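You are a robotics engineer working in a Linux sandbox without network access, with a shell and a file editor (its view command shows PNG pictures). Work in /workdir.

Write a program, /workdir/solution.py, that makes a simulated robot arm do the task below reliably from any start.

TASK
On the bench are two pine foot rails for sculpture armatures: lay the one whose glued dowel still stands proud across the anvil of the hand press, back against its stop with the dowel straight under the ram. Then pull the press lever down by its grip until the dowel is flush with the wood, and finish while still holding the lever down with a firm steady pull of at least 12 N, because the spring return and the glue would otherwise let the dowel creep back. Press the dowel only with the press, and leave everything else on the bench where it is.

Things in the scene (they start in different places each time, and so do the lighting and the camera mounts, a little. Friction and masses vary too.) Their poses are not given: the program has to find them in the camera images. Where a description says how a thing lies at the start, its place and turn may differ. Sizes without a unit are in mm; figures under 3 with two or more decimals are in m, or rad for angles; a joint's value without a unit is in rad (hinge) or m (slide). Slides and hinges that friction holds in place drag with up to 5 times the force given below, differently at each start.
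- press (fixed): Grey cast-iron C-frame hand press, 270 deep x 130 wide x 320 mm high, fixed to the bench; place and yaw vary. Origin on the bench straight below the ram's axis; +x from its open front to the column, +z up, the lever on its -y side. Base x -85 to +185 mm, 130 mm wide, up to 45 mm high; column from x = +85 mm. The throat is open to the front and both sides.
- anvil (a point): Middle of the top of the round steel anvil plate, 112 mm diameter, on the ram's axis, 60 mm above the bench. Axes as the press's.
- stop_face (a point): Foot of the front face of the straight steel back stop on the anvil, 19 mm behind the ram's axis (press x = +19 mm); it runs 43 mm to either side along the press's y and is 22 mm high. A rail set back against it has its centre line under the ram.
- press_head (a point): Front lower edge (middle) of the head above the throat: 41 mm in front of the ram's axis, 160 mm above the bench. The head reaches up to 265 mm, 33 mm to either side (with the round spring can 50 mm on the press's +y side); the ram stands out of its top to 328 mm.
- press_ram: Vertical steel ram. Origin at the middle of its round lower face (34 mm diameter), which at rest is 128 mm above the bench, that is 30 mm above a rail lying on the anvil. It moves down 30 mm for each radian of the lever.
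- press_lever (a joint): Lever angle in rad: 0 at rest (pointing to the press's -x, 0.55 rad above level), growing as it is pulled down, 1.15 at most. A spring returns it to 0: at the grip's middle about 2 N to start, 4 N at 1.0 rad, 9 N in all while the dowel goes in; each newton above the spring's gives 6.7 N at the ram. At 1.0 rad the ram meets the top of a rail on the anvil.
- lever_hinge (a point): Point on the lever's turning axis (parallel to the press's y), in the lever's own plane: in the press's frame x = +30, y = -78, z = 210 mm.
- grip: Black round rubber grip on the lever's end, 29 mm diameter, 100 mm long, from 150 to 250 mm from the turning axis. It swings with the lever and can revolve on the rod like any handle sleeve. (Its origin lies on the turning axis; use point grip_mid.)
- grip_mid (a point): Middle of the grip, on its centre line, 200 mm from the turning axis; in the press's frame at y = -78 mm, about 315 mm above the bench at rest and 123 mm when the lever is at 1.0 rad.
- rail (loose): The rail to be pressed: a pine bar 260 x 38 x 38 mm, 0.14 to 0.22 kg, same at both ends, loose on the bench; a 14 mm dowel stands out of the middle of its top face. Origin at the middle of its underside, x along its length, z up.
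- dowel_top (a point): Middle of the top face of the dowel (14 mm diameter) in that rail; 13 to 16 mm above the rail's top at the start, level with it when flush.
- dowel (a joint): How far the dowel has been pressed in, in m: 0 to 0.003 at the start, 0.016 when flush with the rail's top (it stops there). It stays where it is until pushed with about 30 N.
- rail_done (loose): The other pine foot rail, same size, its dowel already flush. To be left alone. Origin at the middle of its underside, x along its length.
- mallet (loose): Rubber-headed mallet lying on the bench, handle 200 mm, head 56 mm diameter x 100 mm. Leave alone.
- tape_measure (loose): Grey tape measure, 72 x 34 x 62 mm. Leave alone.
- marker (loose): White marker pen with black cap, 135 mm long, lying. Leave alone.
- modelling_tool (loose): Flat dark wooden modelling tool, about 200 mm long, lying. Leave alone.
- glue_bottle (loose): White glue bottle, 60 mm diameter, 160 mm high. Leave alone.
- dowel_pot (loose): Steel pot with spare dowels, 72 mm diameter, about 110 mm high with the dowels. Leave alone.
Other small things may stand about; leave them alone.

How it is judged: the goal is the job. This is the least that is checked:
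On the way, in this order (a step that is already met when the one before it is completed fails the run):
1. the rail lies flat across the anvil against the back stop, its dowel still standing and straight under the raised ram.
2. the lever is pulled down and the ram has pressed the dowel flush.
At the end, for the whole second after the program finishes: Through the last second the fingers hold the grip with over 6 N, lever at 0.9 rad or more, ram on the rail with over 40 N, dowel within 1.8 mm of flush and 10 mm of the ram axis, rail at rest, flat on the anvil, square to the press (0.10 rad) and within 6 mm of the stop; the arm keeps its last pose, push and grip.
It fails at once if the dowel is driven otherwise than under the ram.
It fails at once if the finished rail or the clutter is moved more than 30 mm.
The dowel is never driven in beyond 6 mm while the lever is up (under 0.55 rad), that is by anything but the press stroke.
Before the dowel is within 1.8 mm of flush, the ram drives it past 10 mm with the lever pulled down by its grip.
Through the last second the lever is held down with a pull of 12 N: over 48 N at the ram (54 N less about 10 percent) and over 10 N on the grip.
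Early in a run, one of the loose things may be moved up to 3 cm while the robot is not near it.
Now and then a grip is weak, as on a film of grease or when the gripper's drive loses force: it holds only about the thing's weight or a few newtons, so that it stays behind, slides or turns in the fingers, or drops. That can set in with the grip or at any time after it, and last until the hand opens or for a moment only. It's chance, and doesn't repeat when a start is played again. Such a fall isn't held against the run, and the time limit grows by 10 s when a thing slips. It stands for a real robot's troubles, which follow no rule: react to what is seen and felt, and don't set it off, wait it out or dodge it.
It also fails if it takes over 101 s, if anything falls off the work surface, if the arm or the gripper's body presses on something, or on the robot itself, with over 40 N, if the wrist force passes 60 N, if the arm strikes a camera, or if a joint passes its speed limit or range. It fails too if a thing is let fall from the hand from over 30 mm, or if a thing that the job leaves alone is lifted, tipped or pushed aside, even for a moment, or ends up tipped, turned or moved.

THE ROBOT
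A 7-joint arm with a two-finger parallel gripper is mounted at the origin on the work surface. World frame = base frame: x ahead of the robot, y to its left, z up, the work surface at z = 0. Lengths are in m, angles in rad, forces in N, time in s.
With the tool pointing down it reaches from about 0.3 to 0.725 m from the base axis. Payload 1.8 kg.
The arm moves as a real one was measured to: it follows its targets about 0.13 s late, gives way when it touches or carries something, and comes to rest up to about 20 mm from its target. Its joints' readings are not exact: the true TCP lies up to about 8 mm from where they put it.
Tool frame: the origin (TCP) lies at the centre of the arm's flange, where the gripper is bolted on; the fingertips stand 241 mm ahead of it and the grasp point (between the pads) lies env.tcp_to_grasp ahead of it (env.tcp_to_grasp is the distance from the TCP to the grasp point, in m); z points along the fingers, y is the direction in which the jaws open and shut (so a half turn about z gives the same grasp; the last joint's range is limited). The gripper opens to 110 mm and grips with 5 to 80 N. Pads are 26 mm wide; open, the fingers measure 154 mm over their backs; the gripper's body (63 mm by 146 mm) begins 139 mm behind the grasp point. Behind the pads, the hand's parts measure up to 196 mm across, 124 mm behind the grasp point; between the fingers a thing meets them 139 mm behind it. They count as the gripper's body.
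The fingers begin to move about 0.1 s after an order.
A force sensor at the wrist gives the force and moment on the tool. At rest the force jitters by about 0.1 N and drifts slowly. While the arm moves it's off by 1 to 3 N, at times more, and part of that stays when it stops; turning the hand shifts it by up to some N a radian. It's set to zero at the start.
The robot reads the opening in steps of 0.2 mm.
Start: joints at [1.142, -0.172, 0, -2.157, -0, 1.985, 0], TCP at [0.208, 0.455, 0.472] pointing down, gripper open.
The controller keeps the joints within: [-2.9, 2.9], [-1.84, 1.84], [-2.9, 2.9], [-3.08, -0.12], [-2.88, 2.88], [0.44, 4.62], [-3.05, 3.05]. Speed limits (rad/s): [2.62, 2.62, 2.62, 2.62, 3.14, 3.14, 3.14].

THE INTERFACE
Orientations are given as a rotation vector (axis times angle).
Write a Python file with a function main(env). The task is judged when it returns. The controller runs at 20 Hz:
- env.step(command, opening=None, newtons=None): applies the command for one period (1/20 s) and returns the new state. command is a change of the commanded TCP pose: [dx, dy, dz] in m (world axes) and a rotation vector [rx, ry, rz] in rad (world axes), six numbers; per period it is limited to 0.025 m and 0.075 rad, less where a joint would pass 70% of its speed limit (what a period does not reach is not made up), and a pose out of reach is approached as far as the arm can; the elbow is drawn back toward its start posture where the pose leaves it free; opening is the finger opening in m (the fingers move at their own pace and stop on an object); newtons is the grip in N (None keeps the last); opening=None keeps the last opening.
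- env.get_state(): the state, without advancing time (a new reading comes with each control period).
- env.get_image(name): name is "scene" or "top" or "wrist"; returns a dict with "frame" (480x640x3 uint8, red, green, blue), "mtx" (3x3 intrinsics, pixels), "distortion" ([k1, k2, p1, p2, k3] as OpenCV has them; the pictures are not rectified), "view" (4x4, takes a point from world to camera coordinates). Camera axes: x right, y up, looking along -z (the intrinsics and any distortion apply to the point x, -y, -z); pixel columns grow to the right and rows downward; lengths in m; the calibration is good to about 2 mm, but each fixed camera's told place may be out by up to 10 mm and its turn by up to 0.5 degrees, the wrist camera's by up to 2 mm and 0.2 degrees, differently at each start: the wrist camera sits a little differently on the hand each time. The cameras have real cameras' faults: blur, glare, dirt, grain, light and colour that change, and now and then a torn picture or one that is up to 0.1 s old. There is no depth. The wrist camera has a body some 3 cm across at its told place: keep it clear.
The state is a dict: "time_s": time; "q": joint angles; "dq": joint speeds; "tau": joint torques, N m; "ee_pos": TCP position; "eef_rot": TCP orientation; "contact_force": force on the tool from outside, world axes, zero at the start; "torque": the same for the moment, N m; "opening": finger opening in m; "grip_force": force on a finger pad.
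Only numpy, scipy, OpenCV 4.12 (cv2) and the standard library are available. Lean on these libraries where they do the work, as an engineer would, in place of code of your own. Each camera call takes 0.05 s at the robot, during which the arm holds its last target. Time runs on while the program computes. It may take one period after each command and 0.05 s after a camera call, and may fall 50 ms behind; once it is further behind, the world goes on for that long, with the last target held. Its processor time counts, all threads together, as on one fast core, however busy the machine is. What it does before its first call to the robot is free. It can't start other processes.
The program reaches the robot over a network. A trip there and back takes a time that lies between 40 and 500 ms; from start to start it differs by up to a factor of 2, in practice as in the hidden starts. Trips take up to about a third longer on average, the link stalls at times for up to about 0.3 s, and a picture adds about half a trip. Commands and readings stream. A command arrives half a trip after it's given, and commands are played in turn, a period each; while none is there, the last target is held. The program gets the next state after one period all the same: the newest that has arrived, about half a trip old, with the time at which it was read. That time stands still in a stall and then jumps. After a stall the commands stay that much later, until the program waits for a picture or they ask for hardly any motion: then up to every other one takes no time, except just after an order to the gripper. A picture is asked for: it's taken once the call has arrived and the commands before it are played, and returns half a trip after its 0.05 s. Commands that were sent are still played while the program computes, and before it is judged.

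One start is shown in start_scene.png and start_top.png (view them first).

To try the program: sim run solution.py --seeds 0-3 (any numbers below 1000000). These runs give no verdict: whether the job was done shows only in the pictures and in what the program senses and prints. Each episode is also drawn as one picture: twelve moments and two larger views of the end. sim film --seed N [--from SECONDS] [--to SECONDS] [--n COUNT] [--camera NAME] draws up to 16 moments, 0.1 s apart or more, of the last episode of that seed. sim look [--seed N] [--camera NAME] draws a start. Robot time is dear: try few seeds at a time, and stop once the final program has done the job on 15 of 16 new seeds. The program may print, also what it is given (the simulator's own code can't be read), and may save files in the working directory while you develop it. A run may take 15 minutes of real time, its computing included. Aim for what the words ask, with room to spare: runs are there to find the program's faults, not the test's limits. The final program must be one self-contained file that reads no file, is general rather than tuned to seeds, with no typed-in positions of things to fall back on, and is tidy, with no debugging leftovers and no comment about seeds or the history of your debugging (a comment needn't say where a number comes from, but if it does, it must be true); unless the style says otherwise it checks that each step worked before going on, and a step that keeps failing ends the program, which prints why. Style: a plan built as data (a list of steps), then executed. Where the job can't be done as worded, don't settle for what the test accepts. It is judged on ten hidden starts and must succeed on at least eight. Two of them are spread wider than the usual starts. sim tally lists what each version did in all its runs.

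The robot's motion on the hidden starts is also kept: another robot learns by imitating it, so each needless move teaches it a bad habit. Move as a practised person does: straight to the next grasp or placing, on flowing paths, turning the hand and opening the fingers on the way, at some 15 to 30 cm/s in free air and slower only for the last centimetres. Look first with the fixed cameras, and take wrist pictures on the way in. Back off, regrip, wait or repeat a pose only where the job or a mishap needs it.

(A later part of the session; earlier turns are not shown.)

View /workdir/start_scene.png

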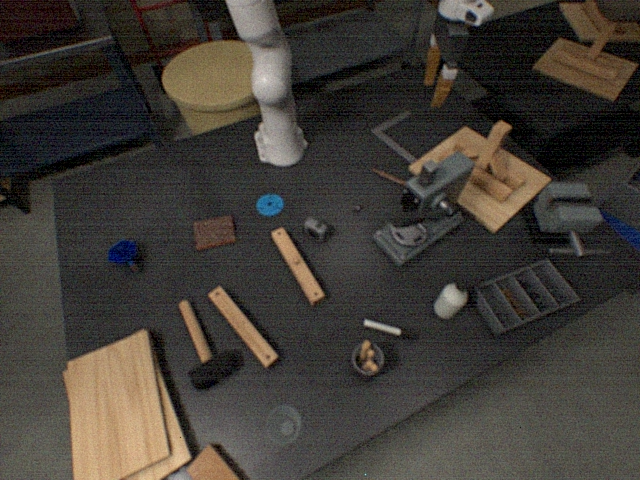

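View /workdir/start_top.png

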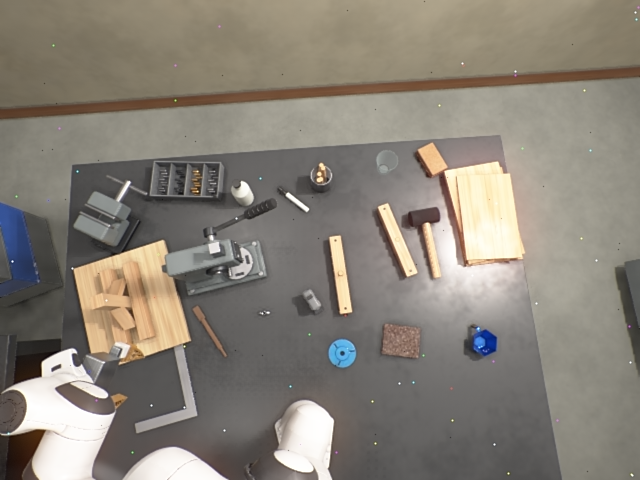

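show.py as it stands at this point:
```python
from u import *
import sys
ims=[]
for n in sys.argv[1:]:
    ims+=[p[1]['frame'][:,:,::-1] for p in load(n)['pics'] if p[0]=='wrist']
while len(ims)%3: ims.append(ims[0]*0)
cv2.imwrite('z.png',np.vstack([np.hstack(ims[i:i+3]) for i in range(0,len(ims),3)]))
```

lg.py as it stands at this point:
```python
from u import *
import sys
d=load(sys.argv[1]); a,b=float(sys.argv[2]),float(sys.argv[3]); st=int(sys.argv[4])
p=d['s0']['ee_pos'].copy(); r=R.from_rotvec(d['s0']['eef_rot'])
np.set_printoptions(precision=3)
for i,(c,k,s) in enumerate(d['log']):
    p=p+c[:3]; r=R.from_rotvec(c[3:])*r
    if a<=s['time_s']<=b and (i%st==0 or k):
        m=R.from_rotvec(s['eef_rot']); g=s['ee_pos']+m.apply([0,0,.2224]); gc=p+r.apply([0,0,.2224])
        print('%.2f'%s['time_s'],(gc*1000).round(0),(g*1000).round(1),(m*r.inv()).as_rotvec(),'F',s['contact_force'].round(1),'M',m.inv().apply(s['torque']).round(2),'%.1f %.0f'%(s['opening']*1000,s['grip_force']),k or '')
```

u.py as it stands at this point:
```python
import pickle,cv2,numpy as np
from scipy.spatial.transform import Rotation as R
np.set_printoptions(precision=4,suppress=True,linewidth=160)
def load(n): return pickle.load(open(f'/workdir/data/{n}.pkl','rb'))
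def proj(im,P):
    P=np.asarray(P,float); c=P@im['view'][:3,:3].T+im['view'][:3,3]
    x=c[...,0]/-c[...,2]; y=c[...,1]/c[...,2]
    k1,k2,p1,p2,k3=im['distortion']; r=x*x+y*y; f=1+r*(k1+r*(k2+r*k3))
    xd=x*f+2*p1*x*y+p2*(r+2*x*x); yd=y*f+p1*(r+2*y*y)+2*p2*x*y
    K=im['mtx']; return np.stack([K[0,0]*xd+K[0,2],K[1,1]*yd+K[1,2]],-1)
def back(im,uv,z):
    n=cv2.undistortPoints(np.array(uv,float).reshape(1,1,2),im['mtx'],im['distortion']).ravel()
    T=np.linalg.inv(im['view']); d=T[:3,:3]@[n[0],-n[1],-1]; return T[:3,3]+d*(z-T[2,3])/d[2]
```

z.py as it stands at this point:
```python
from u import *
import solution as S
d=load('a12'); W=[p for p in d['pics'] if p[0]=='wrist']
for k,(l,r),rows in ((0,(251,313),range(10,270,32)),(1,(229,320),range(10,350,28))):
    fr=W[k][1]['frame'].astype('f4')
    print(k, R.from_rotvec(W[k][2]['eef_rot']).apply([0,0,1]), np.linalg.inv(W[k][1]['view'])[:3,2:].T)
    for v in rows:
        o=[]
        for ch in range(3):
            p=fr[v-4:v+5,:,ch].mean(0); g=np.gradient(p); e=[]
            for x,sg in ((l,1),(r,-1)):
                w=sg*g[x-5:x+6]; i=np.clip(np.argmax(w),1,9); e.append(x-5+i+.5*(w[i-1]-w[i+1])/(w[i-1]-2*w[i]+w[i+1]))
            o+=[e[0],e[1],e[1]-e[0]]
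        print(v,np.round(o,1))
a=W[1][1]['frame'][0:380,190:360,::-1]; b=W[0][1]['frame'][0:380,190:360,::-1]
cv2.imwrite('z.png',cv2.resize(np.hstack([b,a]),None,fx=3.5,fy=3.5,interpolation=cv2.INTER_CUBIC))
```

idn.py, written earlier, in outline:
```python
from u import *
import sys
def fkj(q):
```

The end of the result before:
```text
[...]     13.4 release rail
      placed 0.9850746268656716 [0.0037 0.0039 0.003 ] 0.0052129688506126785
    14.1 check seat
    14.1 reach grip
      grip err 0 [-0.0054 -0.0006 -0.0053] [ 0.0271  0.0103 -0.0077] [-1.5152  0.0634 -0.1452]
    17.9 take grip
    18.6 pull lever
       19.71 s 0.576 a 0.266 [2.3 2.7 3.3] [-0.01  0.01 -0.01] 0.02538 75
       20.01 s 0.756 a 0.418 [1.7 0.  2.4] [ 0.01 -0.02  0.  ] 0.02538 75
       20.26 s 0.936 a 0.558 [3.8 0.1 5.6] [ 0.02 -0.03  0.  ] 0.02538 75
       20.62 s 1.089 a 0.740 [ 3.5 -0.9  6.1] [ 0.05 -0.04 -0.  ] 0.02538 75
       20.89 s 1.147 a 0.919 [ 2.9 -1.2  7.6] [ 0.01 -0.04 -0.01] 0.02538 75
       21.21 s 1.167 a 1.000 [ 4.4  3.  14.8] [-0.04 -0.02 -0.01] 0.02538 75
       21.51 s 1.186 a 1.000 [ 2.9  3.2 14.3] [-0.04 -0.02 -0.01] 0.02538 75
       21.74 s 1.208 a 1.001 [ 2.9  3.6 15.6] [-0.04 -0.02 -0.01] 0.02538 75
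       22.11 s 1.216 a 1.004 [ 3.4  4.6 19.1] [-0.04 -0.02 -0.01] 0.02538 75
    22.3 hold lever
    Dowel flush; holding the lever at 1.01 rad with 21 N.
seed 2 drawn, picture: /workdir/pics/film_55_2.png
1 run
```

```bash
cd /workdir; sim tally | tail -4; python3 show.py c13 c2; python3 lg.py c13 11.5 19 2; echo; python3 lg.py c2 11 14 2; echo; python3 lg.py c18 5.6 10 2
```

View /workdir/z.png

View /workdir/pics/film_54_13.png

```text
version 4, dev.py: 1 runs, on seeds 12; peak wrist force 33 N, highest fall 0 mm, largest shift of a thing to be left alone 0 mm
version 5, dev.py: 2 runs, on seeds 18-19; peak wrist force 37 N, highest fall 0 mm, largest shift of a thing to be left alone 6 mm
version 6, dev.py: 3 runs, on seeds 2,13,18; peak wrist force 22 N, highest fall 0 mm, largest shift of a thing to be left alone 34 mm
The program as it stands hasn't run.
11.74 [492. 109. 125.] [481.4 105.1 121.8] [-0.001  0.013  0.008] F [ 0.9  1.2 -1.6] M [ 0.08 -0.7   0.06] 35.5 75 
11.83 [494. 118. 124.] [482.  104.5 121.4] [-0.001  0.01   0.01 ] F [ 1.   1.  -1.8] M [ 0.05 -0.7   0.03] 35.5 75 
11.93 [496. 128. 123.] [482.1 104.4 121.2] [-0.001  0.007  0.012] F [ 1.   0.9 -1.7] M [ 0.06 -0.71  0.05] 35.5 75 
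12.01 [498. 137. 121.] [482.1 104.5 121.2] [-0.002  0.005  0.016] F [ 0.9  1.  -1.8] M [ 0.06 -0.72  0.04] 35.5 75 
12.15 [500. 146. 120.] [482.9 106.2 121.4] [-0.004  0.001  0.018] F [ 0.5  0.3 -1.7] M [-0.08 -0.72  0.06] 35.5 75 
12.25 [502. 153. 118.] [484.6 111.9 121.4] [-0.006 -0.005  0.018] F [ 0.4  0.5 -1.7] M [-0.04 -0.73  0.07] 35.5 75 
12.37 [503. 159. 115.] [487.3 122.9 120.7] [-0.005 -0.01   0.017] F [ 0.7  1.2 -1.5] M [ 0.03 -0.74  0.06] 35.5 75 
12.47 [505. 165. 111.] [489.7 133.4 119.3] [-0.002 -0.014  0.017] F [ 1.3  2.  -0.8] M [ 0.08 -0.76  0.05] 35.5 75 
12.56 [506. 171. 106.] [492.  142.5 117.5] [ 0.001 -0.016  0.017] F [ 1.5  1.6 -1.9] M [ 0.09 -0.71  0.05] 35.5 75 
12.67 [508. 178. 103.] [494.  151.6 114.8] [ 0.006 -0.015  0.017] F [ 0.8  1.2 -1.3] M [ 0.1  -0.7   0.05] 35.5 75 
12.76 [510. 185. 102.] [495.5 157.9 112. ] [ 0.009 -0.012  0.017] F [ 0.6  2.3 -1.5] M [ 0.09 -0.71  0.06] 35.5 75 
12.79 [511. 191. 101.] [496.1 159.8 110.9] [ 0.01  -0.012  0.018] F [ 1.1  1.7 -1.6] M [ 0.07 -0.72  0.05] 35.5 75 
12.88 [512. 196. 101.] [497.3 164.5 107.5] [ 0.012 -0.008  0.018] F [ 1.5  1.3 -1.7] M [ 0.06 -0.7   0.05] 35.5 75 
13.04 [513. 200. 100.] [499.2 171.2 101.7] [ 0.012 -0.001  0.011] F [ 0.4 -0.7 -0.7] M [-0.4  -0.61  0.27] 35.5 75 
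13.17 [513. 203. 100.] [501.6 177.2  99.2] [0.011 0.003 0.002] F [ 0.1 -1.1  0.3] M [-0.55 -0.34  0.34] 35.5 75 
13.26 [513. 206. 100.] [504.2 182.7  99.7] [ 0.011  0.003 -0.004] F [0.9 0.2 0.2] M [-0.37 -0.44  0.28] 35.5 75 
13.35 [513. 208. 100.] [505.5 188.2  99.8] [ 0.012  0.005 -0.008] F [ 0.4  0.2 -0.2] M [-0.39 -0.43  0.29] 35.5 75 
13.47 [513. 209.  97.] [506.9 194.4  99.6] [ 0.012  0.005 -0.009] F [ 0.4 -0.2 -0.9] M [-0.37 -0.38  0.28] 35.5 75 
13.51 [513. 211.  95.] [507.4 196.2  99.6] [ 0.012  0.004 -0.009] F [ 0.2 -0.4 -0.1] M [-0.39 -0.37  0.29] 35.5 75 
13.51 [513. 213.  93.] [507.4 196.2  99.6] [ 0.012  0.004 -0.009] F [ 0.2 -0.4 -0.1] M [-0.39 -0.37  0.29] 35.5 75 
13.76 [513. 212.  93.] [508.6 202.8  99.1] [ 0.011  0.002 -0.004] F [ 1.1 -0.1  0.8] M [-0.42 -0.25  0.31] 35.5 75 
13.84 [512. 205.  95.] [508.5 203.4  98.9] [ 0.011  0.002 -0.003] F [ 1.  -0.2  0.7] M [-0.45 -0.24  0.33] 35.5 75 
13.94 [510. 198.  98.] [508.5 203.6  98.8] [ 0.01   0.001 -0.002] F [ 0.4 -0.3  0.9] M [-0.44 -0.32  0.31] 35.5 75 
14.07 [509. 192. 100.] [508.4 203.9  98.1] [ 0.008  0.    -0.003] F [-0.2 -0.5  2.3] M [-0.54 -0.19  0.33] 35.5 75 
14.17 [508. 184. 101.] [508.7 204.8  97.8] [ 0.006 -0.001 -0.004] F [ 0.1 -0.2  2.5] M [-0.59 -0.09  0.34] 35.5 75 
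14.26 [506. 176. 102.] [509.  205.   97.6] [ 0.004 -0.002 -0.005] F [-0.4 -0.3  3. ] M [-0.43 -0.3   0.25] 35.5 75 
14.34 [504. 168. 105.] [509.2 204.7  97.6] [ 0.003 -0.003 -0.007] F [0.2 1.5 2.4] M [ 0.17 -0.21  0.12] 35.5 75 
14.42 [502. 161. 108.] [509.6 203.7  97.6] [ 0.002 -0.004 -0.009] F [0.2 2.  2.2] M [ 0.3  -0.22  0.08] 35.5 75 
14.57 [500. 154. 112.] [511.7 198.4  97.7] [-0.002 -0.004 -0.009] F [1.  2.5 1.8] M [ 0.5  -0.17 -0.02] 35.5 75 
14.65 [497. 147. 114.] [513.8 193.2  97.9] [-0.006 -0.005 -0.008] F [0.8 2.1 1.2] M [ 0.42 -0.23 -0.01] 35.5 75 
14.75 [494. 140. 117.] [515.6 184.7  98. ] [-0.013 -0.004 -0.007] F [0.6 2.7 1.8] M [ 0.43 -0.11 -0.01] 35.5 75 
14.85 [490. 133. 119.] [515.9 176.   98.6] [-0.017 -0.002 -0.006] F [1.3 1.5 0.5] M [ 0.36 -0.14 -0.  ] 35.5 75 
14.97 [486. 127. 122.] [514.  166.3  99.9] [-0.02   0.002 -0.006] F [ 2.   0.8 -1.1] M [ 0.21 -0.43  0.03] 35.5 75 
15.07 [484. 123. 124.] [511.  158.2 100.7] [-0.022  0.007 -0.006] F [ 0.8  0.3 -1.4] M [ 0.13 -0.63  0.06] 35.5 75 
15.15 [482. 121. 126.] [508.  151.7 101.4] [-0.023  0.012 -0.006] F [ 0.7  1.  -1.5] M [ 0.11 -0.69  0.06] 35.5 75 
15.26 [481. 120. 129.] [504.4 143.5 103.1] [-0.024  0.017 -0.007] F [ 0.9  0.9 -1.6] M [ 0.09 -0.67  0.07] 35.5 75 
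15.37 [480. 120. 132.] [501.1 135.7 105.6] [-0.024  0.019 -0.007] F [ 1.3  1.8 -0.9] M [ 0.1  -0.65  0.05] 35.5 75 
15.45 [480. 121. 134.] [498.5 130.  108. ] [-0.023  0.02  -0.008] F [ 1.2  1.3 -1.5] M [ 0.09 -0.63  0.05] 35.5 75 
16.13 [481. 124. 133.] [486.8 118.8 124.4] [-0.013  0.002 -0.006] F [ 1.   0.9 -1.5] M [ 0.08 -0.69  0.03] 35.5 75 
16.24 [484. 130. 131.] [486.6 118.8 124.3] [-0.012  0.    -0.006] F [ 0.8  0.9 -1.8] M [ 0.06 -0.68  0.04] 35.5 75 
16.35 [485. 136. 129.] [486.4 118.5 124.1] [-0.011 -0.    -0.007] F [ 0.9  0.8 -2. ] M [ 0.03 -0.7   0.06] 35.5 75 
16.43 [487. 145. 127.] [486.3 118.8 124.1] [-0.01  -0.    -0.007] F [ 0.9  1.  -1.6] M [ 0.04 -0.66  0.04] 35.5 75 
16.53 [488. 153. 125.] [485.9 120.6 124.1] [-0.01  -0.    -0.004] F [ 0.6  1.2 -1.8] M [ 0.   -0.66  0.06] 35.5 75 
16.65 [490. 160. 123.] [484.8 124.7 124. ] [-0.01  -0.     0.006] F [ 1.1  1.1 -1.1] M [ 0.03 -0.69  0.05] 35.5 75 
16.72 [492. 167. 119.] [484.  128.1 124. ] [-0.009 -0.     0.015] F [ 1.5  0.9 -1.7] M [-0.   -0.69  0.06] 35.5 75 
16.77 [495. 174. 115.] [483.2 131.2 123.9] [-0.008 -0.001  0.02 ] F [ 0.6 -0.  -0.9] M [-0.   -0.69  0.05] 35.5 75 
16.92 [497. 181. 112.] [481.9 143.3 122.9] [-0.004  0.     0.024] F [ 2.1  0.7 -0.1] M [ 0.04 -0.69  0.05] 35.5 75 
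17.03 [500. 188. 110.] [481.8 153.5 120.6] [0.002 0.004 0.023] F [ 1.3  2.4 -2.1] M [ 0.07 -0.7   0.03] 35.5 75 
17.13 [502. 194. 109.] [482.3 161.4 117.3] [0.007 0.011 0.018] F [ 0.5  1.2 -1.5] M [ 0.07 -0.68  0.06] 35.5 75 
17.20 [505. 198. 109.] [483.  165.7 114.6] [0.01  0.017 0.015] F [ 0.2  1.6 -1.2] M [ 0.07 -0.68  0.05] 35.5 75 
17.33 [506. 202. 109.] [485.8 172.8 109.6] [0.009 0.026 0.009] F [ 1.7  1.  -1.5] M [ 0.   -0.66  0.05] 35.5 75 
17.40 [507. 205. 108.] [487.7 176.7 107.8] [0.009 0.03  0.006] F [ 1.3  1.  -2.2] M [ 0.04 -0.65  0.06] 35.5 75 
17.55 [508. 207. 108.] [492.2 186.1 105.3] [0.008 0.031 0.003] F [ 1.   1.  -1.7] M [ 0.06 -0.64  0.05] 35.5 75 
17.64 [508. 209. 108.] [494.8 191.1 104.7] [0.007 0.031 0.002] F [ 0.6  1.4 -1.5] M [ 0.09 -0.64  0.05] 35.5 75 
17.72 [509. 211. 106.] [496.5 194.6 104.4] [0.006 0.03  0.002] F [ 1.   1.1 -1.7] M [ 0.07 -0.65  0.05] 35.5 75 
17.84 [509. 212. 104.] [498.3 199.2 103.9] [0.004 0.027 0.004] F [-0.2  1.1 -1.5] M [ 0.07 -0.65  0.03] 35.5 75 
17.93 [509. 214. 101.] [499.  201.6 103.7] [0.003 0.025 0.005] F [ 0.3  1.2 -1.6] M [ 0.08 -0.68  0.05] 35.5 75 
18.02 [509. 214. 101.] [499.2 203.4 103.5] [0.002 0.024 0.006] F [ 0.7  1.3 -1.4] M [ 0.06 -0.68  0.05] 35.5 75 
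18.06 [509. 214. 101.] [499.2 203.9 103.4] [0.001 0.024 0.006] F [ 1.  1. -1.] M [ 0.06 -0.67  0.05] 35.5 75 
18.24 [509. 214. 101.] [498.6 205.8 101.3] [-0.001  0.023  0.002] F [ 0.8  0.3 -1.2] M [-0.19 -0.7   0.19] 35.5 75 
18.33 [509. 214. 101.] [498.3 206.2  99.4] [-0.002  0.024  0.001] F [ 0.   0.3 -0.3] M [-0.53 -0.57  0.17] 35.5 75 {'opening': 0.072}
18.45 [509. 214. 101.] [498.8 206.2  98.7] [-0.003  0.023  0.   ] F [-0.5 -0.1  0.4] M [-0.48 -0.63  0.22] 35.5 75 
18.52 [509. 214. 101.] [499.  206.2  98.9] [-0.003  0.022 -0.   ] F [-0.3 -0.4  0.1] M [-0.47 -0.67  0.19] 35.5 75 
18.63 [509. 214. 101.] [499.1 206.1  99. ] [-0.003  0.022 -0.   ] F [-0.3 -0.3  0. ] M [-0.49 -0.64  0.19] 35.5 75 

11.01 [350. -66. 124.] [ 339.6 -100.1  120.2] [-0.015  0.026  0.025] F [-0.8 -1.3 -2. ] M [-0.   -0.81  0.03] 35.5 75 
11.09 [352. -58. 122.] [340.1 -97.7 120.1] [-0.016  0.027  0.024] F [-1.6 -1.4 -1.8] M [-0.07 -0.79  0.04] 35.5 75 
11.14 [354. -51. 120.] [340.8 -94.5 119.8] [-0.016  0.028  0.023] F [-1.5 -1.  -2.5] M [-0.06 -0.8   0.03] 35.5 75 
11.30 [356. -45. 117.] [343.2 -81.5 118.8] [-0.014  0.031  0.022] F [-1.3 -0.5 -1.8] M [ 0.06 -0.8   0.02] 35.5 75 
11.41 [359. -40. 112.] [344.5 -72.3 118. ] [-0.012  0.033  0.02 ] F [-0.4 -1.  -1.5] M [ 0.07 -0.79  0.04] 35.5 75 
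11.51 [362. -34. 108.] [345.9 -64.  117.3] [-0.01   0.034  0.019] F [-0.8 -0.2 -2.3] M [ 0.1  -0.82  0.03] 35.5 75 
11.59 [364. -27. 106.] [347.3 -57.6 116.8] [-0.009  0.032  0.019] F [-0.3 -0.  -2.5] M [ 0.12 -0.81  0.03] 35.5 75 
11.68 [367. -21. 104.] [348.9 -52.3 115.9] [-0.01   0.028  0.02 ] F [-1.4 -0.5 -2.5] M [ 0.11 -0.83  0.01] 35.5 75 
11.82 [369. -16. 103.] [351.8 -44.9 112.3] [-0.012  0.019  0.02 ] F [-0.7 -0.9 -1.4] M [ 0.07 -0.85  0.02] 35.5 75 
11.92 [370. -13. 102.] [354.  -39.8 108.8] [-0.014  0.014  0.02 ] F [-0.8 -0.5 -1.9] M [ 0.03 -0.87  0.02] 35.5 75 
11.99 [371.  -9. 101.] [355.4 -35.5 105.9] [-0.016  0.012  0.019] F [-1.  -0.6 -1.4] M [ 0.08 -0.84  0.01] 35.5 75 
12.11 [372.  -7. 101.] [356.8 -28.9 101.5] [-0.018  0.011  0.018] F [-0.9 -0.2 -2.7] M [ 0.11 -0.85  0.03] 35.5 75 
12.22 [373.  -4. 101.] [358.3 -24.   99.1] [-0.021  0.011  0.017] F [-1.5 -1.3  2.4] M [-0.21 -1.02 -0.01] 35.5 75 
12.25 [374.  -3. 100.] [359.2 -22.9  99.2] [-0.023  0.009  0.017] F [-0.4 -1.  -0.6] M [ 0.   -0.81  0.01] 35.5 75 
12.34 [375.  -1.  98.] [360.6 -20.   99.2] [-0.022  0.01   0.016] F [-1.  -1.   0.1] M [-0.06 -0.86  0.  ] 35.5 75 
12.52 [375.   0.  95.] [362.9 -15.6  99.1] [-0.021  0.011  0.016] F [-0.8 -1.6 -0.5] M [-0.04 -0.82  0.02] 35.5 75 
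12.57 [375.   1.  94.] [363.5 -14.5  99.1] [-0.021  0.011  0.016] F [-0.8 -0.7 -0.8] M [-0.02 -0.81 -0.  ] 35.5 75 
12.68 [375.   1.  94.] [364.7 -12.7  98.9] [-0.019  0.012  0.016] F [-1.7 -1.1  1.4] M [-0.12 -0.9  -0.01] 35.5 75 
12.82 [375.   1.  94.] [367.  -11.   98.8] [-0.019  0.008  0.016] F [-2.3 -0.7  4.2] M [-0.22 -0.97  0.02] 35.5 75 
12.91 [375.   1.  94.] [368.6  -9.9  98.8] [-0.02   0.005  0.016] F [-2.5 -0.9  4.8] M [-0.26 -0.98 -0.  ] 35.5 75 
12.98 [375.   1.  94.] [369.7  -9.2  98.9] [-0.02   0.003  0.016] F [-2.1 -1.4  4.9] M [-0.25 -0.97 -0.01] 35.5 75 
13.07 [375.   1.  94.] [370.3  -8.7  98.9] [-0.02   0.002  0.017] F [-2.1 -1.1  5.1] M [-0.26 -0.97  0.01] 35.5 75 
13.21 [376.   3.  94.] [370.6  -8.5  98.9] [-0.02   0.002  0.017] F [-2.3 -1.1  5. ] M [-0.28 -0.99  0.  ] 35.5 75 
13.32 [376.   6.  94.] [370.5  -8.5  98.9] [-0.02   0.002  0.017] F [-2.3 -1.1  5. ] M [-0.29 -0.99 -0.01] 35.5 75 
13.41 [376.   6.  94.] [370.5  -8.5  98.9] [-0.02   0.002  0.017] F [-2.3 -1.2  5. ] M [-0.28 -0.99 -0.02] 35.5 75 {'opening': 0.072}
13.50 [376.   6.  94.] [370.6  -8.4  98.9] [-0.02   0.002  0.016] F [-2.2 -2.   4.8] M [-0.56 -0.9  -0.04] 35.5 75 
13.61 [376.   6.  94.] [371.   -7.4  98.9] [-0.021  0.001  0.016] F [-1.5 -2.5  3.7] M [-0.52 -0.68 -0.04] 35.5 75 
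13.71 [376.   6.  94.] [371.6  -6.   98.9] [-0.022  0.     0.016] F [-1.8 -1.7  4.2] M [-0.44 -0.77 -0.03] 35.5 75 

5.71 [ 475. -226.  119.] [ 471.4 -220.4  120.1] [ 0.008 -0.005  0.005] F [2.2 0.1 0.2] M [ 0.06 -1.09  0.09] 58.1 0 
5.82 [ 479. -224.  112.] [ 471.7 -220.1  120.4] [-0.002 -0.018  0.008] F [ 1.6  0.5 -0. ] M [ 0.04 -1.13  0.08] 58.1 0 
5.93 [ 486. -220.   99.] [ 471.7 -220.4  120.4] [-0.011 -0.038  0.009] F [ 1.3  0.4 -0.1] M [ 0.03 -1.17  0.08] 58.1 0 
6.00 [ 493. -218.   84.] [ 471.9 -220.8  120.6] [-0.016 -0.056  0.008] F [1.6 0.8 0.3] M [ 0.08 -1.1   0.09] 58.1 0 
6.12 [ 501. -217.   69.] [ 472.1 -221.6  119.5] [-0.013 -0.064  0.003] F [1.  0.1 0.9] M [-0.06 -1.1   0.08] 58.1 0 
6.22 [ 506. -216.   59.] [ 473.9 -218.2  113.5] [ 0.006 -0.062 -0.002] F [ 1.2  0.7 -0. ] M [-0.08 -1.03  0.07] 58.1 0 
6.33 [ 510. -217.   51.] [ 477.3 -211.5  100.3] [ 0.034 -0.047 -0.002] F [-0.6  0.6  0.7] M [-0.05 -1.04  0.07] 58.1 0 
6.44 [ 514. -217.   45.] [ 482.  -206.2   86.3] [ 0.052 -0.033  0.   ] F [0.7 0.7 0.6] M [-0.03 -1.02  0.08] 58.1 0 
6.56 [ 516. -218.   41.] [ 487.2 -204.2   74.7] [ 0.056 -0.023  0.002] F [ 2.1  0.4 -0. ] M [-0.02 -0.99  0.1 ] 58.1 0 
6.61 [ 519. -219.   38.] [ 489.3 -204.3   70.8] [ 0.059 -0.022  0.003] F [ 2.3  0.4 -0.3] M [-0.02 -0.98  0.07] 58.1 0 
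6.74 [ 521. -220.   36.] [ 494.5 -206.1   62. ] [ 0.057 -0.018  0.005] F [ 2.2  0.7 -0.3] M [-0.01 -0.97  0.07] 58.1 0 
6.83 [ 523. -221.   35.] [ 497.6 -207.4   57.5] [ 0.057 -0.017  0.006] F [ 1.7  1.5 -0.7] M [-0.04 -0.98  0.08] 58.1 0 
6.95 [ 524. -221.   35.] [ 501.7 -209.6   53. ] [ 0.05  -0.016  0.006] F [1.4 0.1 0.2] M [ 0.01 -0.95  0.07] 58.1 0 
7.06 [ 524. -221.   35.] [ 504.6 -212.3   49.8] [ 0.041 -0.014  0.005] F [ 1.6  0.3 -0.5] M [-0.02 -0.98  0.08] 58.1 0 
7.14 [ 525. -220.   35.] [ 506.7 -214.1   48. ] [ 0.032 -0.013  0.004] F [ 1.3  0.6 -0. ] M [ 0.01 -0.97  0.09] 58.1 0 
7.25 [ 525. -218.   33.] [ 509.6 -215.    46.8] [ 0.022 -0.012  0.003] F [ 1.  -0.2  0.2] M [ 0.01 -0.96  0.06] 58.1 0 
7.33 [ 526. -218.   31.] [ 511.7 -214.7   46.9] [ 0.016 -0.012  0.003] F [ 1.6 -0.5 -0.5] M [ 0.04 -0.94  0.06] 58.1 0 
7.44 [ 526. -217.   28.] [ 514.1 -213.9   47.6] [ 0.012 -0.014  0.003] F [1.8 0.8 0.4] M [ 0.07 -0.94  0.07] 58.1 0 
7.55 [ 526. -217.   25.] [ 514.7 -213.7   48. ] [ 0.01  -0.016  0.003] F [1.8 0.2 0.2] M [ 0.06 -0.93  0.07] 58.1 0
```

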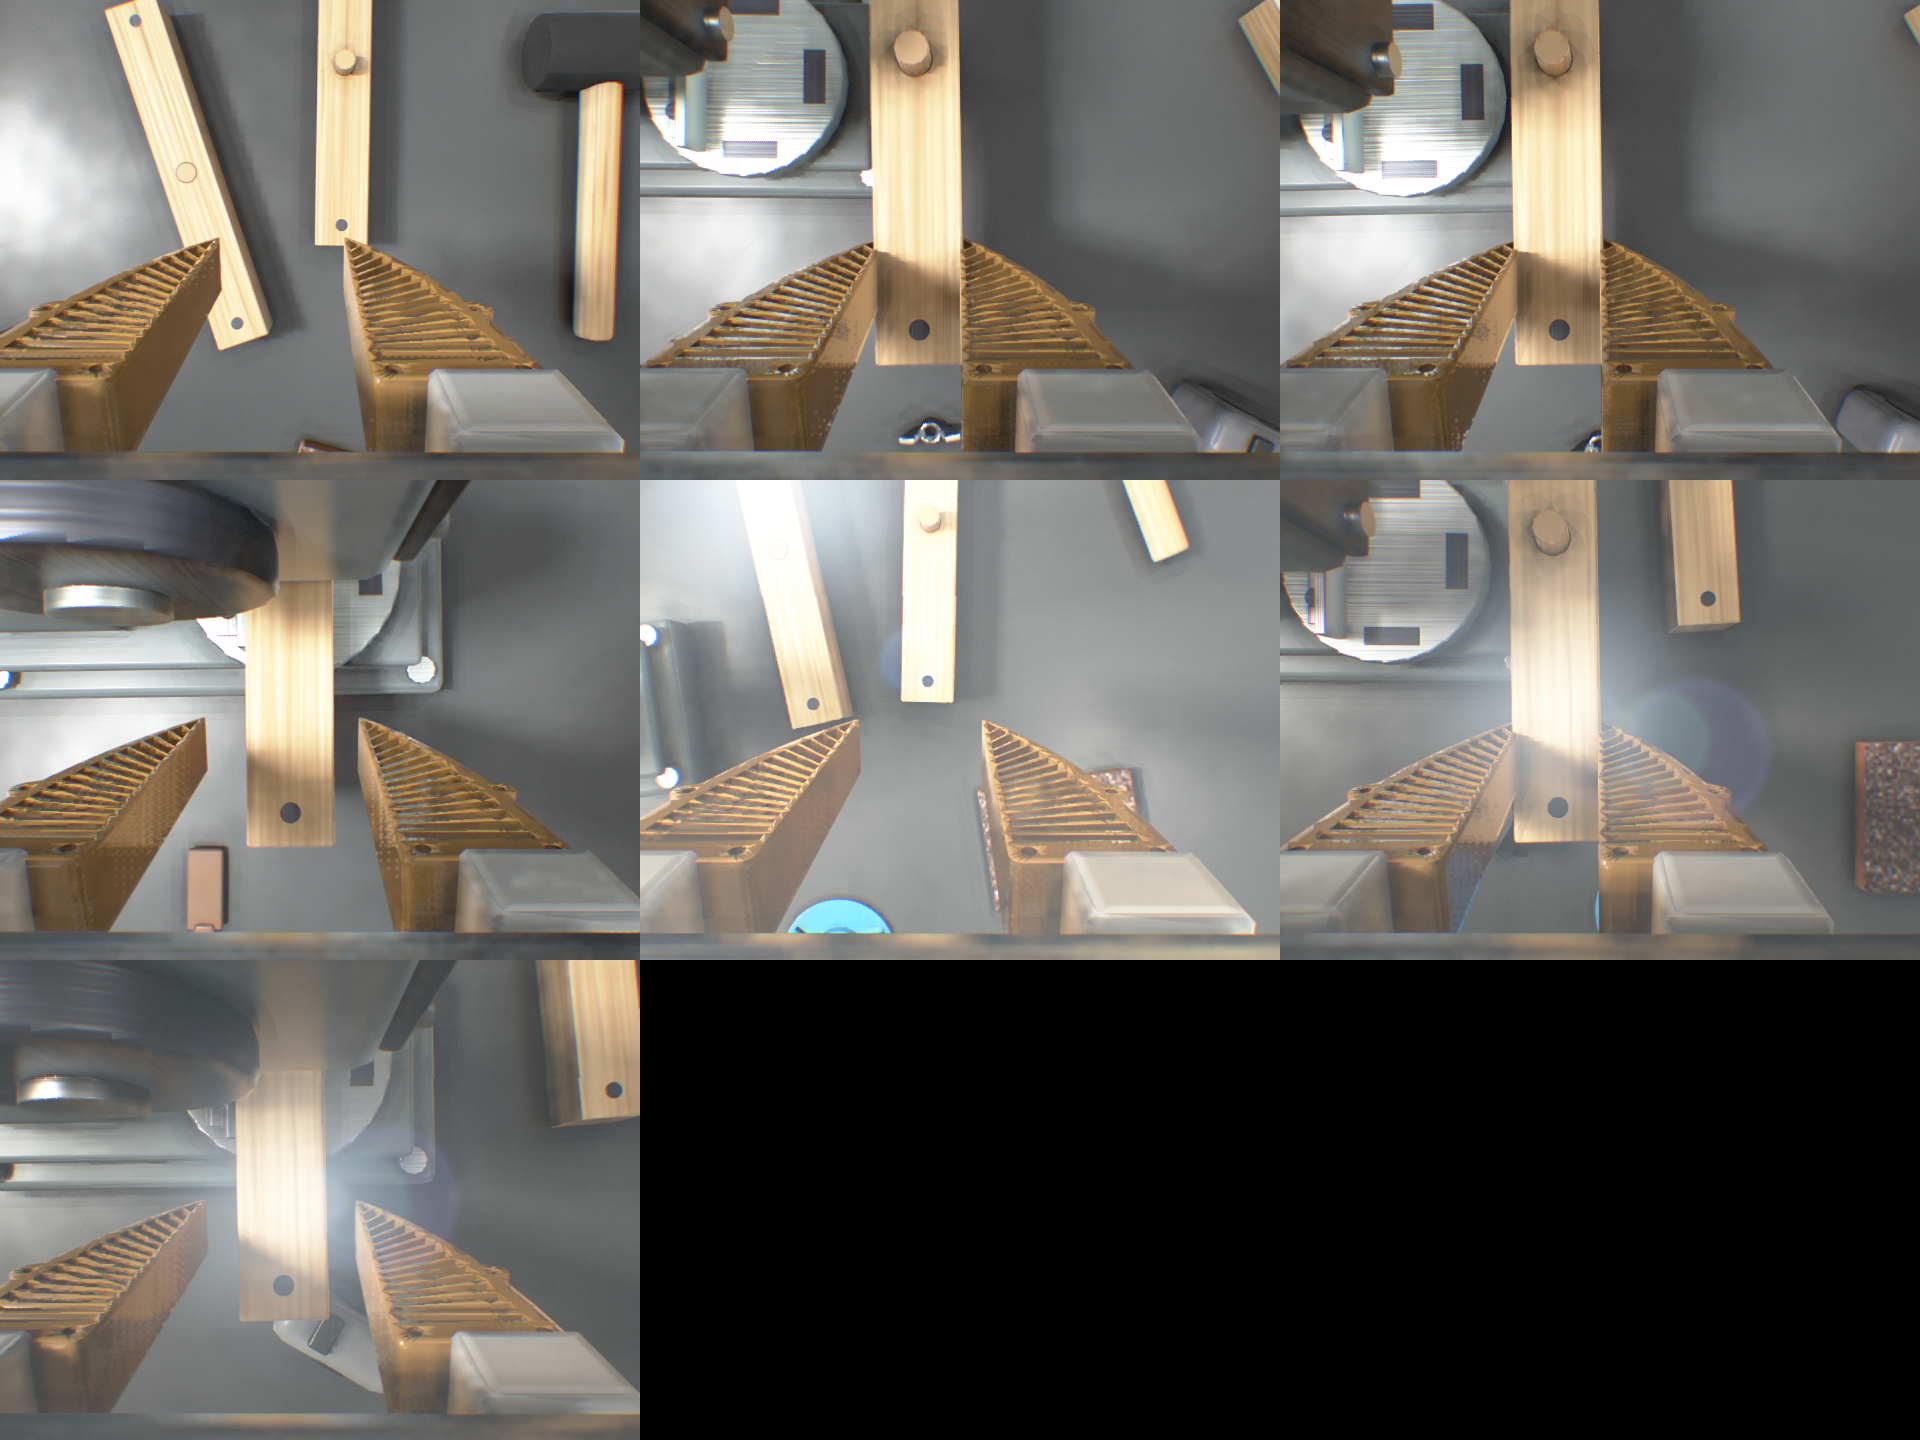

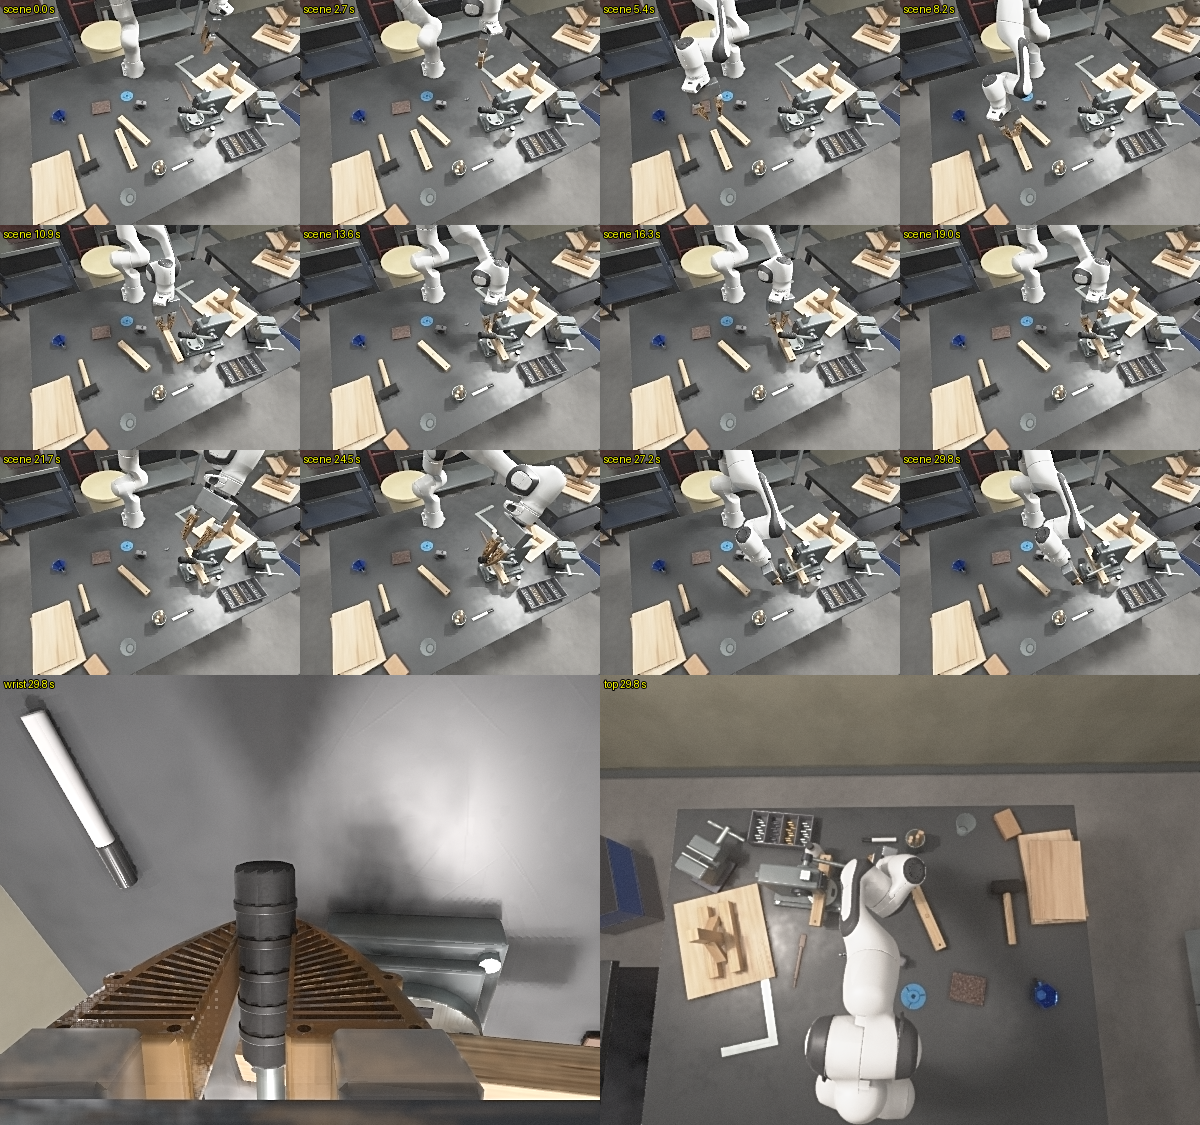

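```bash
cd /workdir; cat > z.py <<'E'
from u import load,R
from full import *
np.set_printoptions(precision=4,suppress=True,linewidth=160)
d=load('survey12'); P=flat(.538,.120,1.395)
full=np.vstack([line((-128,-19),(128,-19),38,5),line((128,19),(-128,19),38,5)])
ends=np.vstack([line((-130,15),(-130,-15),38,1),line((130,-15),(130,15),38,1)])
for i in (0,1,2,4,6,9,10):
    pic=Picture(d['pics'][i][0],GREY); p,q=anvil_from_wrist(pic,P,[])
    c,q2=fit_edges(pic,p,circle(0,0,60,56,120),(.01,.01,.02,1e-4,1e-4,1e-4),[(p,PRESS_BOXES[2:])],(4,3))
    s,q3=fit_edges(pic,p,ANVIL_DETAIL[117:],(.01,.01,.02,1e-4,1e-4,.05),[(p,PRESS_BOXES[2:])],(4,3))
    print(i,p[:3,3],round(q,2),'circle',c[:3,3],round(q2,2),'slots',s[:3,3],round(q3,2))
for n,k,g in [('survey12',8,flat(.494,-.221,-.25)),('c13',0,flat(.503,-.19,.385))]:
    d=load(n); shot=d['pics'][k][0] if n[0]=='s' else [p for p in d['pics'] if p[0]=='wrist'][k][1]
    for mix in (CHROMA,GREY):
        pic=Picture(shot,mix); r,q=rail_from_wrist(Picture(shot,CHROMA),g,[],.02)
        a,q1=fit_edges(pic,r,np.vstack([ends,full[::20]]),(.01,.01,.02,1e-4,1e-4,.05),[],(5,3))
        print(n,r[:3,3],q,'ends',a[:3,3],q1)
M=None
for n in ('a12','b19','c13','c2','c18'):
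    d=load(n)
    for nm,im,s,k in d['pics']:
        if nm=='wrist':
            C=inv(pose(s['ee_pos'],s['eef_rot']))@inv(im['view']); print(n,s['time_s'],C[:3,3],C[:3,2],np.abs(s['dq']).max().round(2))
d=load('c18')
for c,k,s in d['log'][50:120:4]: print(s['time_s'],s['q'].round(2),s['dq'].round(2))
E
python3 z.py
```

```text
0 [ 0.5379  0.1182 -0.0031] 0.94 circle [ 0.5376  0.1182 -0.0028] 0.89 slots [ 0.5394  0.117  -0.0068] 1.0
1 [0.5396 0.1186 0.0002] 0.96 circle [0.5391 0.1184 0.0003] 0.94 slots [ 0.5409  0.1188 -0.0021] 1.0
2 [ 0.5417  0.116  -0.0002] 0.95 circle [ 0.5412  0.1152 -0.0001] 0.92 slots [ 0.5423  0.1168 -0.0008] 1.0
4 [0.5411 0.1165 0.0007] 1.0 circle [0.5407 0.1157 0.0019] 1.0 slots [ 0.5415  0.117  -0.0006] 1.0
6 [0.5414 0.1177 0.0001] 0.99 circle [0.541  0.1172 0.0004] 0.99 slots [ 0.5419  0.1181 -0.0008] 1.0
9 [ 0.5414  0.1251 -0.0058] 0.41 circle [ 0.5443  0.1397 -0.0217] 0.42 slots [ 0.5411  0.1222 -0.0009] 0.45
10 [ 0.5393  0.1229 -0.0035] 0.99 circle [ 0.5394  0.1228 -0.0057] 0.99 slots [ 0.5391  0.1235 -0.0048] 0.99
survey12 [ 0.4963 -0.2219  0.0014] 0.9074074074074074 ends [ 0.4976 -0.2238  0.0056] 0.9696969696969697
survey12 [ 0.4963 -0.2219  0.0014] 0.9074074074074074 ends [ 0.4975 -0.224   0.0044] 0.9545454545454546
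c13 [ 0.5055 -0.1948  0.0023] 0.8611111111111112 ends [ 0.5056 -0.195   0.0029] 1.0
c13 [ 0.5055 -0.1948  0.0023] 0.8611111111111112 ends [ 0.5056 -0.1949  0.0007] 1.0
a12 5.325 [0.0697 0.0187 0.0192] [ 0.2114  0.0011 -0.9774] 0.11
a12 10.2917 [0.0718 0.0189 0.0208] [ 0.2134  0.0002 -0.977 ] 0.01
a12 13.2 [0.0708 0.0181 0.0203] [ 0.2121  0.0008 -0.9772] 0.04
a12 14.1 [0.0707 0.018  0.0205] [ 0.2125  0.0007 -0.9772] 0.03
a12 18.125 [0.0699 0.0164 0.021 ] [ 0.2136 -0.0021 -0.9769] 0.07
a12 26.225 [0.0706 0.018  0.0203] [ 0.2111  0.0007 -0.9775] 0.01
b19 5.0917 [0.0695 0.0172 0.0192] [ 0.2087  0.0043 -0.978 ] 0.02
b19 10.5833 [0.0703 0.0191 0.0206] [ 0.2125  0.     -0.9772] 0.01
b19 14.1917 [0.0708 0.0181 0.0204] [ 0.2123  0.0009 -0.9772] 0.0
c13 5.4167 [0.0669 0.0184 0.0191] [ 0.2072  0.0071 -0.9783] 0.06
c13 11.6917 [0.0669 0.0186 0.0177] [ 0.2081 -0.0032 -0.9781] 0.06
c13 16.0333 [0.0728 0.0185 0.0263] [ 0.2175 -0.0022 -0.976 ] 0.05
c13 19.0917 [0.0707 0.0187 0.0205] [ 0.2126  0.0006 -0.9771] 0.02
c2 5.5417 [0.0694 0.0182 0.02  ] [ 0.2095  0.0042 -0.9778] 0.1
c2 10.5333 [0.0717 0.0181 0.0218] [ 0.2163  0.0013 -0.9763] 0.06
c2 14.125 [0.0712 0.0183 0.0184] [ 0.2092  0.0004 -0.9779] 0.01
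c18 5.6333 [0.0666 0.0191 0.0185] [ 0.2096  0.0078 -0.9778] 0.07
3.775 [ 0.45 -1.28 -0.34 -2.9  -0.41  1.93  0.01] [-0.54 -0.06 -0.5  -0.19 -0.44  0.41 -0.12]
3.9667 [ 0.35 -1.28 -0.44 -2.94 -0.5   2.03 -0.01] [-0.46  0.01 -0.56 -0.18 -0.47  0.55 -0.03]
4.1583 [ 0.27 -1.25 -0.55 -2.97 -0.59  2.15 -0.01] [-0.37  0.3  -0.58 -0.1  -0.46  0.75  0.  ]
4.3583 [ 0.21 -1.15 -0.66 -2.97 -0.68  2.32 -0.01] [-0.23  0.69 -0.56 -0.   -0.39  0.98  0.07]
4.525 [ 0.19 -1.02 -0.75 -2.97 -0.74  2.49  0.02] [-0.05  0.92 -0.54  0.1  -0.32  1.07  0.24]
4.775 [ 0.19 -0.76 -0.87 -2.92 -0.78  2.77  0.08] [ 0.13  1.1  -0.41  0.24  0.    1.04  0.17]
4.975 [ 0.24 -0.55 -0.95 -2.87 -0.77  2.95  0.11] [ 0.33  0.94 -0.33  0.24  0.24  0.77  0.08]
5.7083 [ 0.37 -0.28 -1.01 -2.79 -0.56  3.13  0.08] [-0.   -0.    0.03  0.01  0.02 -0.    0.  ]
5.9333 [ 0.37 -0.28 -1.01 -2.79 -0.55  3.13  0.08] [-0.01  0.    0.03  0.    0.08 -0.   -0.05]
6.125 [ 0.38 -0.27 -1.01 -2.79 -0.49  3.13  0.04] [ 0.25  0.05 -0.13  0.01  0.58  0.   -0.38]
6.3333 [ 0.59 -0.24 -1.17 -2.77 -0.32  3.13 -0.07] [ 1.65  0.24 -1.35  0.15  0.85  0.05 -0.53]
6.5583 [ 1.   -0.19 -1.52 -2.74 -0.18  3.16 -0.16] [ 1.87  0.17 -1.69  0.14  0.41  0.17 -0.25]
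6.7417 [ 1.34 -0.17 -1.84 -2.71 -0.13  3.19 -0.19] [ 1.81  0.03 -1.74  0.14  0.1   0.15 -0.04]
6.95 [ 1.64 -0.17 -2.13 -2.69 -0.12  3.21 -0.19] [ 1.22 -0.   -1.17  0.1   0.06  0.09 -0.01]
7.1417 [ 1.86 -0.17 -2.33 -2.67 -0.1   3.23 -0.19] [ 0.97 -0.   -0.91  0.09  0.08  0.05 -0.01]
7.325 [ 1.98 -0.17 -2.44 -2.66 -0.09  3.23 -0.19] [ 0.33 -0.   -0.27  0.05  0.08 -0.   -0.01]
7.55 [ 2.   -0.17 -2.46 -2.65 -0.08  3.23 -0.2 ] [ 0.02  0.   -0.01 -0.    0.04 -0.   -0.02]
```

```bash
cd /workdir; cat > z.py <<'E'
from u import load,R
from full import *
np.set_printoptions(precision=4,suppress=True,linewidth=160)
d=load('s0'); s=d['state']; M=inv(d['wrist'][0]['view']@pose(s['ee_pos'],s['eef_rot'])@pose((0,0,.2224)))
for n,tilt,off,P in (('a12',.2,.1,flat(.538,.12,1.395)),('b19',.11,.11,flat(.615,.153,1.335)),('c13',.22,.096,flat(.595,.194,1.447)),('c2',.22,.096,flat(.46,-.022,1.361))):
    d=load(n); W=[p for p in d['pics'] if p[0]=='wrist']
    zc=[l[2] for l in d['log'] if l[2]['grip_force']>50][0]; h=pose(zc['ee_pos'],zc['eef_rot'])@pose((0,0,.2224))
    for w in W[1:3 if n=='c13' else 2]:
        hand=inv(w[1]['view'])@inv(M); g=hand@inv(rail_grasp(np.arcsin(np.hypot(*h[:2,2])),off,h[2,3]-.003))
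        for sg in (0.002,0.01):
            pv=np.array([-off,0,.019]); r,q=fit_edges(Picture(w[1],CHROMA),g@pose(pv),RAIL_PAST_FINGERS-np.r_[pv,0,0],(.004,.002,sg,1e-4,.03,.01)); r=r@pose(-pv)
            print(n,'hand z at grasp %.4f'%h[2,3],'hand in rail',(inv(r)@hand)[:3,3],turn(np.eye(4),inv(g)@r),round(q,2))
        p,q=anvil_from_wrist(Picture(w[1],GREY),P,[]); print('   anvil',p[:3,3],q)
import idn
for n in ('b19','c13','a12'):
  d=load(n); Q=np.array([l[2]['q'] for l in d['log']])
  for k in (0,.001,.002,.004,.007):
    qd=idn.ik(d,k); print(n,k,np.abs(qd[:-8]-Q[8:]).mean(0))
E
python3 z.py
```

```text
a12 hand z at grasp 0.0350 hand in rail [-0.0991  0.      0.0314] [-0.     -0.0128 -0.0002] 1.0
a12 hand z at grasp 0.0350 hand in rail [-0.0991  0.0001  0.0313] [-0.     -0.0096  0.0001] 1.0
   anvil [0.5412 0.1182 0.0013] 0.9767441860465116
b19 hand z at grasp 0.0348 hand in rail [-0.109  -0.0005  0.033 ] [-0.      0.0008  0.0097] 1.0
b19 hand z at grasp 0.0348 hand in rail [-0.1089 -0.0005  0.0332] [-0.     -0.0034  0.0093] 1.0
   anvil [ 0.6187  0.1516 -0.0004] 0.9583333333333334
c13 hand z at grasp 0.0373 hand in rail [-0.0937  0.0013  0.0339] [ 0.     -0.0209  0.0135] 0.99
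c13 hand z at grasp 0.0373 hand in rail [-0.0937  0.0013  0.0338] [ 0.     -0.0194  0.0135] 0.99
   anvil [0.5964 0.194  0.0009] 0.9934640522875817
c13 hand z at grasp 0.0373 hand in rail [-0.0936  0.0013  0.0341] [ 0.     -0.0164  0.013 ] 0.99
c13 hand z at grasp 0.0373 hand in rail [-0.0937  0.0013  0.034 ] [ 0.     -0.0158  0.0131] 0.99
   anvil [0.596  0.1935 0.0006] 0.9079754601226994
c2 hand z at grasp 0.0367 hand in rail [-0.0946  0.0007  0.0347] [0.     0.0033 0.0163] 1.0
c2 hand z at grasp 0.0367 hand in rail [-0.0946  0.0007  0.0349] [0.     0.0002 0.016 ] 1.0
   anvil [ 0.4606 -0.023  -0.0024] 0.9019607843137255
b19 0 [0.1827 0.0512 0.1941 0.0529 0.0795 0.04   0.0603]
b19 0.001 [0.1729 0.0516 0.1834 0.0527 0.0754 0.0395 0.0575]
b19 0.002 [0.1673 0.052  0.177  0.0525 0.0732 0.0393 0.0556]
b19 0.004 [0.1639 0.0527 0.1741 0.0523 0.0744 0.04   0.0534]
b19 0.007 [0.1706 0.0536 0.1852 0.0522 0.0808 0.0426 0.0545]
c13 0 [0.5604 0.1256 0.5732 0.045  0.226  0.0353 0.1641]
c13 0.001 [0.575  0.1266 0.589  0.0448 0.2318 0.0358 0.1678]
c13 0.002 [0.5858 0.1275 0.6007 0.0447 0.2367 0.0368 0.1709]
c13 0.004 [0.5998 0.1293 0.616  0.0446 0.2444 0.0385 0.1757]
c13 0.007 [0.6107 0.1317 0.6283 0.0447 0.253  0.0408 0.1812]
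a12 0 [1.22   0.5923 1.3994 0.0443 0.6423 0.2071 0.4168]
a12 0.001 [0.4851 0.056  0.4988 0.0229 0.2063 0.0436 0.1381]
a12 0.002 [0.463  0.0536 0.4759 0.0227 0.1965 0.0415 0.1312]
a12 0.004 [0.4394 0.0508 0.4521 0.0227 0.1845 0.0397 0.1225]
a12 0.007 [0.4282 0.0487 0.4416 0.0227 0.1756 0.0395 0.1155]
```

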